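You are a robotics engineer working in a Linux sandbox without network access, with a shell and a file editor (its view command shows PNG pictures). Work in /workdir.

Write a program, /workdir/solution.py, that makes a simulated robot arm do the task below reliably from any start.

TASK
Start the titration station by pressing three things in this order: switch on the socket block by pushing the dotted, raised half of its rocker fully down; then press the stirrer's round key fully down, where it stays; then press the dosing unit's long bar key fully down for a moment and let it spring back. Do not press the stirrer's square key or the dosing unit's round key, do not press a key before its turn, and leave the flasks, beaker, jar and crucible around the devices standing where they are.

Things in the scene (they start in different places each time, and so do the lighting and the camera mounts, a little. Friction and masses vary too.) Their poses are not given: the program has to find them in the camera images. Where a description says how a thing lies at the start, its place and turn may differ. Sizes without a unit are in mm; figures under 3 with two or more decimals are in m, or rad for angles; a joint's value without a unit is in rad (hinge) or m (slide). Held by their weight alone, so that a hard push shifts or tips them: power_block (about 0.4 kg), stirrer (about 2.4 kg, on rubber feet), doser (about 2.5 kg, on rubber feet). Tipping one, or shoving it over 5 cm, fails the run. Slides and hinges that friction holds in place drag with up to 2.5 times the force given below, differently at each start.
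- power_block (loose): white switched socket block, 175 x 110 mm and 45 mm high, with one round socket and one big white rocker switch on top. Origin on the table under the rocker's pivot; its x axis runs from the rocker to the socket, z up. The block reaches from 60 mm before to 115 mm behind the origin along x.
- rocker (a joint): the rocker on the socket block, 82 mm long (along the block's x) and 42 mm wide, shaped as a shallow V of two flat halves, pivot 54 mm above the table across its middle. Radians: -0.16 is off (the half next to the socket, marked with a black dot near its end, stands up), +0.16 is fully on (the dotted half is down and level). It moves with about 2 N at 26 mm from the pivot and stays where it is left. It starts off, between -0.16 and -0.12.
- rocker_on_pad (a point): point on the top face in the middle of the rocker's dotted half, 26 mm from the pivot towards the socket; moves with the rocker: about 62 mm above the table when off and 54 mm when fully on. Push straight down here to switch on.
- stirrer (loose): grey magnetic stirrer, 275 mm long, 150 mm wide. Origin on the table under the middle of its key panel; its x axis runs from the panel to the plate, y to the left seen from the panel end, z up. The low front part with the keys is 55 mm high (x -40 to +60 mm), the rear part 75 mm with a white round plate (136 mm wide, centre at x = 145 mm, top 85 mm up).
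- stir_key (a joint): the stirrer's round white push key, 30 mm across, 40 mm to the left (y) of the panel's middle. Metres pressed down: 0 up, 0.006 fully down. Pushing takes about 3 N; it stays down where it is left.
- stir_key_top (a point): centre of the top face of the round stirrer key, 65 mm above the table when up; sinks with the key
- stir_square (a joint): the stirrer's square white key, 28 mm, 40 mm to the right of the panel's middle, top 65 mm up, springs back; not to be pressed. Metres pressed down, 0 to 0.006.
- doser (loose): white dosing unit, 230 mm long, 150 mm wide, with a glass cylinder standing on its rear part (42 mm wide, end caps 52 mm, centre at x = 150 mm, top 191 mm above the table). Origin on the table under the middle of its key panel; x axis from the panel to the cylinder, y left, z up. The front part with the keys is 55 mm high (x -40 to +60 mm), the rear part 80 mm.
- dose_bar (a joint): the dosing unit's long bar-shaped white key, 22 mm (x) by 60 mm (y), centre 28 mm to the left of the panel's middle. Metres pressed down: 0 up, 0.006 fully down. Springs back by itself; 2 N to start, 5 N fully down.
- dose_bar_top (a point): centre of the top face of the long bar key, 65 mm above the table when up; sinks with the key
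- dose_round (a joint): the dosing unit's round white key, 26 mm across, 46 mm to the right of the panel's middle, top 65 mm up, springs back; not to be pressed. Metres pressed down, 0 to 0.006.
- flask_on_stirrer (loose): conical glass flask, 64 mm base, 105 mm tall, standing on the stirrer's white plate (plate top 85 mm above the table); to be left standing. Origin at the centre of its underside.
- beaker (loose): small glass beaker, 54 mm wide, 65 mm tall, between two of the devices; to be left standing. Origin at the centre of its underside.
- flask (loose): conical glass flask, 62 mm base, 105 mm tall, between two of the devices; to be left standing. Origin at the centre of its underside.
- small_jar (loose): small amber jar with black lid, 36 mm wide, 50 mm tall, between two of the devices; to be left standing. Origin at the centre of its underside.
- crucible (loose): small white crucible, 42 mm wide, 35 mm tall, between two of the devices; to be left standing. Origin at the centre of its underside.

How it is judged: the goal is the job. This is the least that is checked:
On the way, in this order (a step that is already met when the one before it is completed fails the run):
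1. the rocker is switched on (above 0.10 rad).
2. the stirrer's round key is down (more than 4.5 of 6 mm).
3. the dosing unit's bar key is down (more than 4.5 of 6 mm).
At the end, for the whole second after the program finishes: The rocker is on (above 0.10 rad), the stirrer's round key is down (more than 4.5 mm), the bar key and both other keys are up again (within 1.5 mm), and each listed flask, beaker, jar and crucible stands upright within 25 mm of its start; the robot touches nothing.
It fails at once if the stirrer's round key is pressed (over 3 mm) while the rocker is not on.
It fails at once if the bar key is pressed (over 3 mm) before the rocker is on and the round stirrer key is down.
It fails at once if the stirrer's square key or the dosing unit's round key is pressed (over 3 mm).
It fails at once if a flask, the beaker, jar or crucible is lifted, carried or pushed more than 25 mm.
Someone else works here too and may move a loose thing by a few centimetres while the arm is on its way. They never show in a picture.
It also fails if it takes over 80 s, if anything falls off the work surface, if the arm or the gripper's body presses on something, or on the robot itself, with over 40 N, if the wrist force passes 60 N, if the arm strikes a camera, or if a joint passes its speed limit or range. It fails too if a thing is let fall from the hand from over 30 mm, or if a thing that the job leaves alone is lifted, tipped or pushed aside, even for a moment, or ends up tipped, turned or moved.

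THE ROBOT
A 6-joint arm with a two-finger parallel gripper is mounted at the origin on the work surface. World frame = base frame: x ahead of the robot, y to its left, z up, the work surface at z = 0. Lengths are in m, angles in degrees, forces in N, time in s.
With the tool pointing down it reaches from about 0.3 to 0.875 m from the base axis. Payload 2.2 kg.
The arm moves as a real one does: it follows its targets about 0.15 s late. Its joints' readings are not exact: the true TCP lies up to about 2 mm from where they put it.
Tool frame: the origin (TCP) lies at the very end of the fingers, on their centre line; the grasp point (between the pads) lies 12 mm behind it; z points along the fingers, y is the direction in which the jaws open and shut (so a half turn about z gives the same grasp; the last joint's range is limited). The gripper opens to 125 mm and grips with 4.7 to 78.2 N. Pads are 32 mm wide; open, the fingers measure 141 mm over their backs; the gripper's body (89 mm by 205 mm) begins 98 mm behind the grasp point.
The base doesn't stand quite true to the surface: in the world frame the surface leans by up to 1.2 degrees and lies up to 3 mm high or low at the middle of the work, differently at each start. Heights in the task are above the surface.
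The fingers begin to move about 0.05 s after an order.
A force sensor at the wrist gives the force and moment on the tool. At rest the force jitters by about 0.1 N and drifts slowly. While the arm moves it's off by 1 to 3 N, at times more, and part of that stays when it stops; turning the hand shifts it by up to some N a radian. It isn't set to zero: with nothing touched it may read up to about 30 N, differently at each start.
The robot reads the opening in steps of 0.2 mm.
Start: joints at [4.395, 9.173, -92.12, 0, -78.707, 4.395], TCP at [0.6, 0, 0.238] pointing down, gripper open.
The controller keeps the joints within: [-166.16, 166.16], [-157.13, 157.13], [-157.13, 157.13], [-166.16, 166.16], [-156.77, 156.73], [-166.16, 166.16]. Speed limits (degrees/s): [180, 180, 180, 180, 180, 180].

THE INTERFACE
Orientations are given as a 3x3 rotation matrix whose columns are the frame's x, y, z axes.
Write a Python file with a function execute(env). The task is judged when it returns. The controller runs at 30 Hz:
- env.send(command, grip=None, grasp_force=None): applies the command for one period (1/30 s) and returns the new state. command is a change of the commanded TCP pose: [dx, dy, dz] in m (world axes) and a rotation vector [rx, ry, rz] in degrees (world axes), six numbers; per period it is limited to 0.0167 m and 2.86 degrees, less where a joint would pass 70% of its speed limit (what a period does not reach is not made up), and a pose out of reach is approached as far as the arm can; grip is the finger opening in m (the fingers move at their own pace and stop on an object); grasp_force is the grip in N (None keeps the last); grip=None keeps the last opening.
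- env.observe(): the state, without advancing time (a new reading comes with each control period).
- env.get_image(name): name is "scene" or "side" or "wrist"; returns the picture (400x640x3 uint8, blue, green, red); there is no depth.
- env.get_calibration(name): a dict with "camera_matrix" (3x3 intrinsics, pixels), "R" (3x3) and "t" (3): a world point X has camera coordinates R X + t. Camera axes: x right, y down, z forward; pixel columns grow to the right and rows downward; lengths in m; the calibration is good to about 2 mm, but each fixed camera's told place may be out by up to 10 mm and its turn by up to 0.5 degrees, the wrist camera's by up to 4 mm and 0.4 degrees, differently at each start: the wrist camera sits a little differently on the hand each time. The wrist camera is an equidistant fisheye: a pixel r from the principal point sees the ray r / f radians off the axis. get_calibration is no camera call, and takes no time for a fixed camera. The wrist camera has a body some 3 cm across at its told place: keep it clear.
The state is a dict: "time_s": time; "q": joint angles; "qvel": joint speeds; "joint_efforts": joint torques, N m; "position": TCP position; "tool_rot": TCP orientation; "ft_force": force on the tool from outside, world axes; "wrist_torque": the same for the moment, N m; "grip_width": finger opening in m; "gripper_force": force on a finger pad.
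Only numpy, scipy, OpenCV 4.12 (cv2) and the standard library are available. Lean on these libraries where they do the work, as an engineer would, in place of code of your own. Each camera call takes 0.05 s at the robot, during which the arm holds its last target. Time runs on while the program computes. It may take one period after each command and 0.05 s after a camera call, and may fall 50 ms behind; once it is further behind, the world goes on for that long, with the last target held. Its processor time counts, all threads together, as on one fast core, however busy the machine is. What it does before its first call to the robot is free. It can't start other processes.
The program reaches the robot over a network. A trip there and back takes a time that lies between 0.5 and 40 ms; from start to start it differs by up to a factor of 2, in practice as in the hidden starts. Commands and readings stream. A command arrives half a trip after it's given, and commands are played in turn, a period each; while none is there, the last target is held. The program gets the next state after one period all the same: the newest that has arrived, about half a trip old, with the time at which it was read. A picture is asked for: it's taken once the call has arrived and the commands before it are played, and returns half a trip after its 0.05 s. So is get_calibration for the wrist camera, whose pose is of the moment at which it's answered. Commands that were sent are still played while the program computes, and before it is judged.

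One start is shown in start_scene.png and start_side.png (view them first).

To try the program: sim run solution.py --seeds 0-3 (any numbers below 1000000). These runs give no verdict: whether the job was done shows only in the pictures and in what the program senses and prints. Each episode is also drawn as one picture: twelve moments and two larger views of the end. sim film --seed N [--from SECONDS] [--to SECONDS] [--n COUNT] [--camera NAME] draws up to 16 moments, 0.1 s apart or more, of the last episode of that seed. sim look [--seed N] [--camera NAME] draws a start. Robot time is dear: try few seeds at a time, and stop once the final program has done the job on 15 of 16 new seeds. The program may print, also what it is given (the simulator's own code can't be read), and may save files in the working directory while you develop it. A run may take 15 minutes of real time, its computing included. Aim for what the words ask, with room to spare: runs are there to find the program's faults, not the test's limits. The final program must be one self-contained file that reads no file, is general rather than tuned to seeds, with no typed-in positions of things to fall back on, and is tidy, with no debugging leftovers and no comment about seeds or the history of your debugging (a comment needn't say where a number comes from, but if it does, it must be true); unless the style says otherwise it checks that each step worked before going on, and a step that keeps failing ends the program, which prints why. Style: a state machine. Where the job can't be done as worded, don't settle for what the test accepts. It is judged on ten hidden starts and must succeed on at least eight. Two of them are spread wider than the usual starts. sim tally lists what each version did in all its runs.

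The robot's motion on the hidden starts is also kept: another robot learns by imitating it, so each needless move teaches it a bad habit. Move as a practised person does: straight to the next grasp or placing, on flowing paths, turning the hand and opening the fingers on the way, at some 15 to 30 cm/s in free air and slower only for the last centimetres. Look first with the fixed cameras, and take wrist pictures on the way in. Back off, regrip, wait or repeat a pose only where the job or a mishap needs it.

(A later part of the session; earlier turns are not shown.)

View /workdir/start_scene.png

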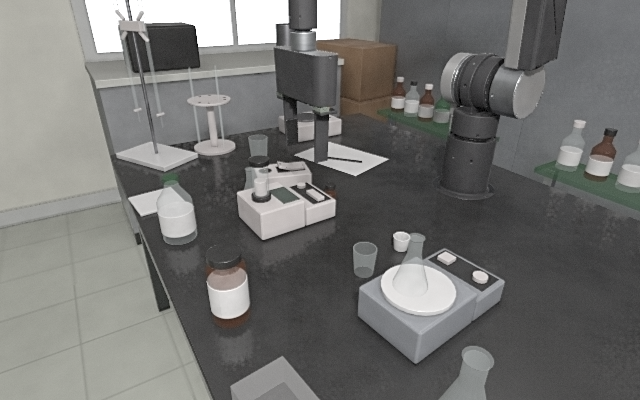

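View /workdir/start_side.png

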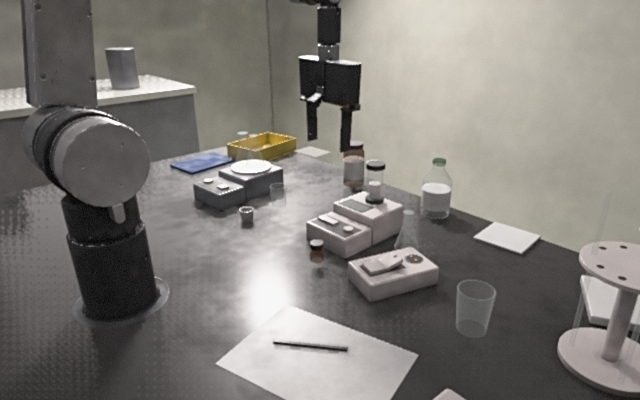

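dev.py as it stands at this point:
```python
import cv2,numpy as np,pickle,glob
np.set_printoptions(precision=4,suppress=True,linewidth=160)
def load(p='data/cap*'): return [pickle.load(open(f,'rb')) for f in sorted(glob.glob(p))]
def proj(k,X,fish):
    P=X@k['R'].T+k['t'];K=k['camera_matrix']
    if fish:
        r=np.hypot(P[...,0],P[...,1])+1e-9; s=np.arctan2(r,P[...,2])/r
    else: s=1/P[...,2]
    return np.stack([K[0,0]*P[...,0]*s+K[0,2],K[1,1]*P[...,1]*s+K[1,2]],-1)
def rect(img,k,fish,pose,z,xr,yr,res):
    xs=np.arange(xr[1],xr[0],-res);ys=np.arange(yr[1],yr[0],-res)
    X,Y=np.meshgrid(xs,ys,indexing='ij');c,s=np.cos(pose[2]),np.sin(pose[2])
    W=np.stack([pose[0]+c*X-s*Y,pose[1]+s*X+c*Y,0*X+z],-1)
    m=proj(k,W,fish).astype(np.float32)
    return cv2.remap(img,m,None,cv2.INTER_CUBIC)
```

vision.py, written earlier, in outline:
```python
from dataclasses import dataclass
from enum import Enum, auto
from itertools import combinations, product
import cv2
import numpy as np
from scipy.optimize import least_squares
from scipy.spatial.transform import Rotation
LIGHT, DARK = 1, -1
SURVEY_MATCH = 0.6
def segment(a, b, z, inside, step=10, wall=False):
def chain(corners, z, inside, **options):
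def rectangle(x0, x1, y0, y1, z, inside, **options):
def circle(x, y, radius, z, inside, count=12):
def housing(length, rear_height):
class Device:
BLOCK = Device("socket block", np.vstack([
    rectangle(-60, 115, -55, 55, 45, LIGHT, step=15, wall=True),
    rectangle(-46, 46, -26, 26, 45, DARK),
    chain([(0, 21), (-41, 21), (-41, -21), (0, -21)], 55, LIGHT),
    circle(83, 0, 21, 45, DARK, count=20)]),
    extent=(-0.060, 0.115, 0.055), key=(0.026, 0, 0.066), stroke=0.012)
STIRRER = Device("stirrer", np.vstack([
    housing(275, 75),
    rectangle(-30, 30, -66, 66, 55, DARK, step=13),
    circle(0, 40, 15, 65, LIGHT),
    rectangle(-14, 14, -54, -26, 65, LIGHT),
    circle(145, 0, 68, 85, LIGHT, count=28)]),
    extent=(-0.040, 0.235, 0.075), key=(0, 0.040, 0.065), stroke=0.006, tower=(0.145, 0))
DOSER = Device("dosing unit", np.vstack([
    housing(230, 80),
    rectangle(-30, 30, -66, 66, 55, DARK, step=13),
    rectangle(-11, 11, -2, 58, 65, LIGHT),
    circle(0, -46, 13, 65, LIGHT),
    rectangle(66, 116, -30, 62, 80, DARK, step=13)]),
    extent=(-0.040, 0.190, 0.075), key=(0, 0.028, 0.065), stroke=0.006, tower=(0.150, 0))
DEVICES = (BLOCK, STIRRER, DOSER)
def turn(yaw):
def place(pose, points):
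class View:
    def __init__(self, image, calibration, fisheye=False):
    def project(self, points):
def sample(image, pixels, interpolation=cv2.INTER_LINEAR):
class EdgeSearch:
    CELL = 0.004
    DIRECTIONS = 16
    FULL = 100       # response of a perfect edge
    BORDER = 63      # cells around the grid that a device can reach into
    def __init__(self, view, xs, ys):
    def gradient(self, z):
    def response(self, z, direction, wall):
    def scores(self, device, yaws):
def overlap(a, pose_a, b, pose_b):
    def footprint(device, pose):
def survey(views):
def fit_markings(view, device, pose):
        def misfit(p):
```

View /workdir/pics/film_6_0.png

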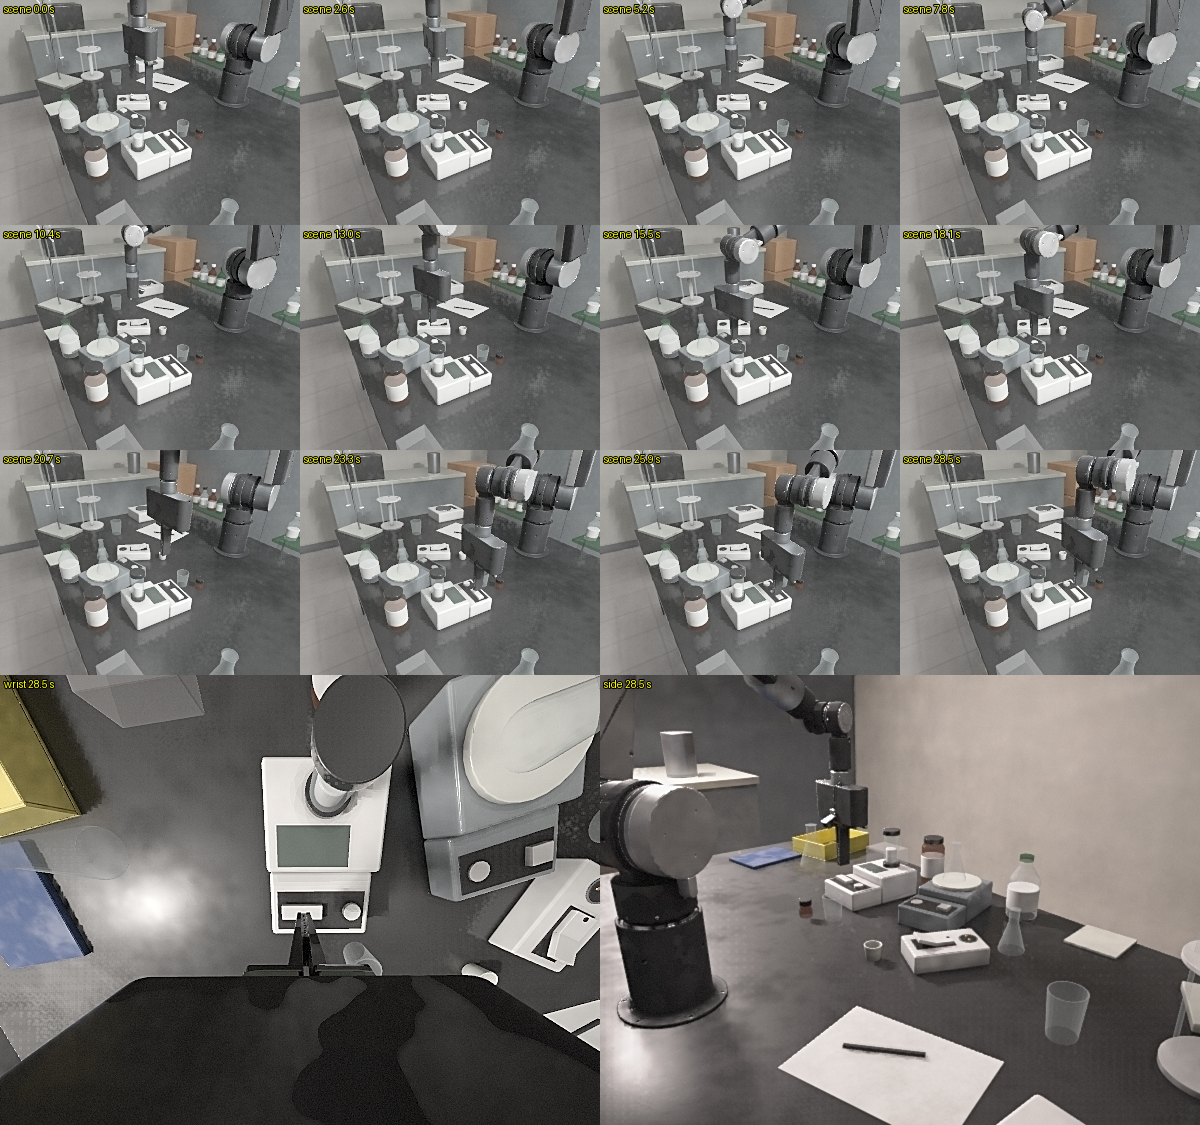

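```bash
cd /workdir; cat > a2.py <<'E'
from dev import *
from vision import *
from scipy.interpolate import CubicSpline
tiles=[]
for f in sorted(glob.glob('data/log*')):
    L=pickle.load(open(f,'rb'))
    s0=L[0][2]; c0=L[3][2]; Rh=c0['R']@s0['tool_rot']; ch=s0['tool_rot'].T@(-c0['R'].T@c0['t']-s0['position'])
    S={e[2]['time_s']:e[2] for e in L if e[0] in('send','obs')}; T=np.array(sorted(S)); 
    pos=CubicSpline(T,[S[t]['position'] for t in T]); rot=CubicSpline(T,[S[t]['tool_rot'] for t in T])
    def cal(t):
        R=Rh@rot(t).T; return dict(camera_matrix=c0['camera_matrix'],R=R,t=-R@(pos(t)+rot(t)@ch))
    P=survey([View(L[4+i][2],L[1+i][2],i==2) for i in range(3)])
    I=[i for i,e in enumerate(L) if e[0]=='img'][3:]
    for k,d in enumerate(DEVICES):
        J=I[6*k:6*k+6]
        ref,m=locate(View(L[J[4]][2],cal(L[J[4]+1][2]['time_s']),True),d,P[d]); print(d.name,ref,m)
        for j in J[:4]:
            ta,tb=L[j-1][2]['time_s'],L[j+1][2]['time_s']
            out=[]
            for dt in (0,0.025,0.05,0.075,0.1):
                q,m=locate(View(L[j][2],cal(tb-dt),True),d,P[d]); out.append('%s'%np.round((q-ref)[:3]*1e3,1))
            print('  gap %.3f v=%s m=%.2f'%(tb-ta,np.round(pos(tb-.05,1)*1e3),m),*out)
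        seg=[e[2] for e in L[J[4]+30:J[5]] if e[0]=='send']; z=np.array([s['position'][2] for s in seg])*1e3; F=np.array([s['ft_force'][2] for s in seg]); F-=np.median(F[8:16])
        e=F.argmax(); print('  stop %.1f  predicted %.1f  F %.1f'%(z[e],(ref[2]+d.key[2]-d.stroke)*1e3,F[e]), 'touch',z[:e][F[:e]<0.8][-1].round(1),'drag',np.round(F[e-32:e-8:2],1))
        for j in (J[1],J[4],J[5]):
            v=View(L[j][2],cal(L[j+1][2]['time_s']-0.05),True); q,m=locate(v,d,P[d])
            im=cv2.resize(L[j][2],None,fx=2,fy=2,interpolation=cv2.INTER_CUBIC)
            px=v.project(place(q,d.edges[d.edges[:,5]==0,:3]))*2+.5
            for p in px: cv2.circle(im,(int(round(p[0])),int(round(p[1]))),1,(0,0,255),-1)
            c=np.clip(v.project(place(q,[0.03,0,0.055]))*2-[210,190],0,[1280-420,800-380]).astype(int)
            tiles.append(im[c[1]:c[1]+380,c[0]:c[0]+420])
cv2.imwrite('m.png',np.vstack([np.hstack(tiles[3*k:3*k+3]+tiles[10+3*k:12+3*k]) for k in range(3)]))
E
python3 a2.py
```

View /workdir/m.png

```text
socket block [0.5023 0.0636 0.0018 0.1362] 0.6333333333333333
  gap 0.075 v=[-46.  50. -74.] m=0.57 [-0.7  1.9  2.1] [0.6 0.7 4. ] [ 0.3  0.3 -0.1] [ 2.7 -0.8  3.1] [ 3.9 -1.9  5.7]
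  gap 0.075 v=[-51.  48. -94.] m=0.72 [-0.5  1.   5.2] [ 0.6 -0.   6. ] [ 2.1 -1.2  9.1] [ 3.6 -2.3 11.8] [ 5.2 -3.3 14.7]
  gap 0.075 v=[-45.  35. -92.] m=0.55 [-0.7  1.1  2.2] [0.4 0.3 4.4] [ 1.  -0.1  3.1] [ 2.9 -1.3  9.1] [ 3.7 -1.9  9.2]
  gap 0.083 v=[-19.  18. -64.] m=0.63 [0.3 0.5 5.1] [0.9 0.2 6.6] [0.6 0.3 4.9] [ 1.8 -0.6  9.4] [ 2.  -0.9 10.1]
  stop 54.8  predicted 55.8  F 22.8 touch 66.9 drag [ 2.9  3.   3.1  3.3  3.3  3.1  3.   2.7  4.   7.5 11.3 16.4]
stirrer [ 0.4535 -0.2465  0.0019 -0.2246] 0.5205479452054794
  gap 0.083 v=[ -38. -200.   48.] m=0.87 [ -4.8 -12.    3.4] [-2.9 -7.4  2. ] [-0.9 -2.5  1.2] [ 1.1  2.3 -0. ] [ 3.   6.6 -1.5]
  gap 0.083 v=[ -55. -191.  -16.] m=0.83 [ -5.3 -11.    0.4] [-3.3 -6.6  0.7] [-1.1 -2.1  1.1] [1.1 2.5 1.5] [3.1 7.2 1.9]
  gap 0.083 v=[ -36. -151.  -73.] m=0.79 [-3.5 -8.6 -3.7] [-2.  -5.1 -1.8] [-0.6 -1.6  0.1] [0.9 2.1 2. ] [2.3 5.6 3.6]
  gap 0.083 v=[ -19.  -75. -100.] m=0.73 [-1.7 -4.2 -5.7] [-1.  -2.7 -3.3] [-0.2 -0.9 -0.8] [0.5 1.  1.8] [1.4 2.9 4.3]
  stop 61.5  predicted 60.9  F 22.7 touch 68.0 drag [-0.4  3.5  7.3  7.1  6.8  7.   7.   7.1  6.9  7.   9.9 15.3]
dosing unit [0.4298 0.3903 0.0035 0.4758] 0.6125
  gap 0.075 v=[-47. 450.  22.] m=0.93 [-8.  21.1  1.8] [-3.4  9.6  1.4] [ 1.2 -1.7  1. ] [  5.9 -12.7   0.5] [ 10.5 -23.9  -0.1]
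  gap 0.075 v=[-25. 435. -19.] m=0.89 [-4.3 20.6  0.2] [-1.6  9.9  0.9] [ 0.9 -0.8  1.3] [  3.5 -11.6   1.7] [  6.1 -22.6   2. ]
  gap 0.075 v=[-24. 337. -68.] m=0.85 [-2.2 15.8 -1.2] [-0.6  7.7  0.6] [ 0.9 -0.6  2.2] [ 2.2 -9.   3.8] [  3.5 -17.5   5.4]
  gap 0.075 v=[ -15.  174. -102.] m=0.68 [-0.6  8.5 -2.9] [-0.1  4.6 -0.7] [0.4 0.4 2.1] [ 0.9 -4.1  4.7] [ 1.5 -8.9  7.1]
  stop 61.7  predicted 62.5  F 20.7 touch 68.3 drag [ 1.7  2.7  2.5  2.6  3.1  3.3  4.1  4.1  9.5 12.  14.8 18.1]
socket block [ 0.498  -0.2084  0.0053 -0.4417] 0.6
  gap 0.083 v=[ -53. -164.  -79.] m=0.72 [-3.9 -8.4 -3.8] [-2.6 -5.  -3.8] [-1.2 -1.7 -2.7] [ 0.7  2.  -1.1] [3.1 5.9 2. ]
  gap 0.083 v=[ -53. -163.  -95.] m=0.83 [-4.3 -8.4 -6.3] [-2.2 -4.8 -3.8] [-0.5 -1.1 -1.4] [1.2 2.6 1. ] [3.1 6.3 3.5]
  gap 0.083 v=[ -50. -119.  -97.] m=0.65 [ -4.7  -6.5 -10.4] [-3.2 -3.7 -8. ] [-1.8 -1.1 -5.9] [-0.6  1.7 -4. ] [ 0.5  4.2 -2.8]
  gap 0.075 v=[-26. -64. -68.] m=0.65 [-0.1 -2.3  0.3] [-0.  -1.2  0.5] [0.1 0.2 1.3] [1.7 1.9 5. ] [1.4 3.2 2.7]
  stop 55.3  predicted 59.3  F 22.9 touch 67.9 drag [ 2.9  2.5  2.2  2.6  2.5  2.5  2.6  2.7  6.8  8.7 12.6 16.5]
stirrer [ 0.6229 -0.0677  0.0044  0.2775] 0.8356164383561644
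  gap 0.083 v=[ 67. 139.  35.] m=0.92 [1.9 9.8 2.8] [0.9 5.9 2. ] [-0.   1.9  1.3] [-1.1 -2.1  0.4] [-2.2 -6.  -1. ]
  gap 0.083 v=[ 57. 138. -21.] m=0.95 [ 2.   9.2 -1.1] [ 0.9  5.6 -0.5] [-0.1  1.7  0. ] [-1.2 -2.1  0.6] [-2.4 -5.7  1. ]
  gap 0.083 v=[ 50. 102. -70.] m=0.93 [ 2.2  6.7 -3.9] [ 1.2  4.  -2.1] [ 0.1  1.2 -0.3] [-1.2 -1.5  1.5] [-2.5 -4.2  3.1]
  gap 0.083 v=[ 32.  54. -93.] m=0.91 [ 1.4  3.3 -5.4] [ 1.   2.  -2.8] [ 0.1  0.6 -0.6] [-1.  -0.8  1.6] [-2.3 -2.3  3.7]
  stop 62.9  predicted 63.4  F 21.8 touch 69.3 drag [ 0.  -0.3  2.9  4.   3.5  3.4  3.5  3.4  3.4  3.4  6.  11.4]
dosing unit [ 0.5621  0.201   0.0101 -0.0371] 0.6375
  gap 0.083 v=[-34. 190.  34.] m=0.93 [-0.7 10.8  0.9] [-0.4  6.   0.2] [ 0.1  1.  -0.4] [ 0.3 -3.9 -1.4] [ 0.5 -8.7 -2.5]
  gap 0.083 v=[-40. 184. -25.] m=0.84 [-1.4 10.3 -1.8] [-0.7  5.6 -1. ] [ 0.2  1.  -0. ] [ 0.8 -3.7  0.2] [ 1.5 -8.2  0.6]
  gap 0.083 v=[-22. 139. -69.] m=0.76 [-1.2  8.  -4.5] [-0.5  4.6 -2.8] [ 0.   1.1 -0.9] [ 0.4 -2.4  0.7] [ 0.8 -5.9  2.2]
  gap 0.083 v=[ -18.   73. -108.] m=0.71 [-1.2  3.5 -5.8] [-0.7  2.  -3.4] [-0.2  0.1 -0.7] [ 0.4 -1.7  2. ] [ 1.1 -3.7  4.8]
  stop 65.7  predicted 69.1  F 20.9 touch 72.4 drag [-0.1  1.4  1.9  2.4  2.7  3.3  3.9  4.2  4.4  6.  10.7 14.1]
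```

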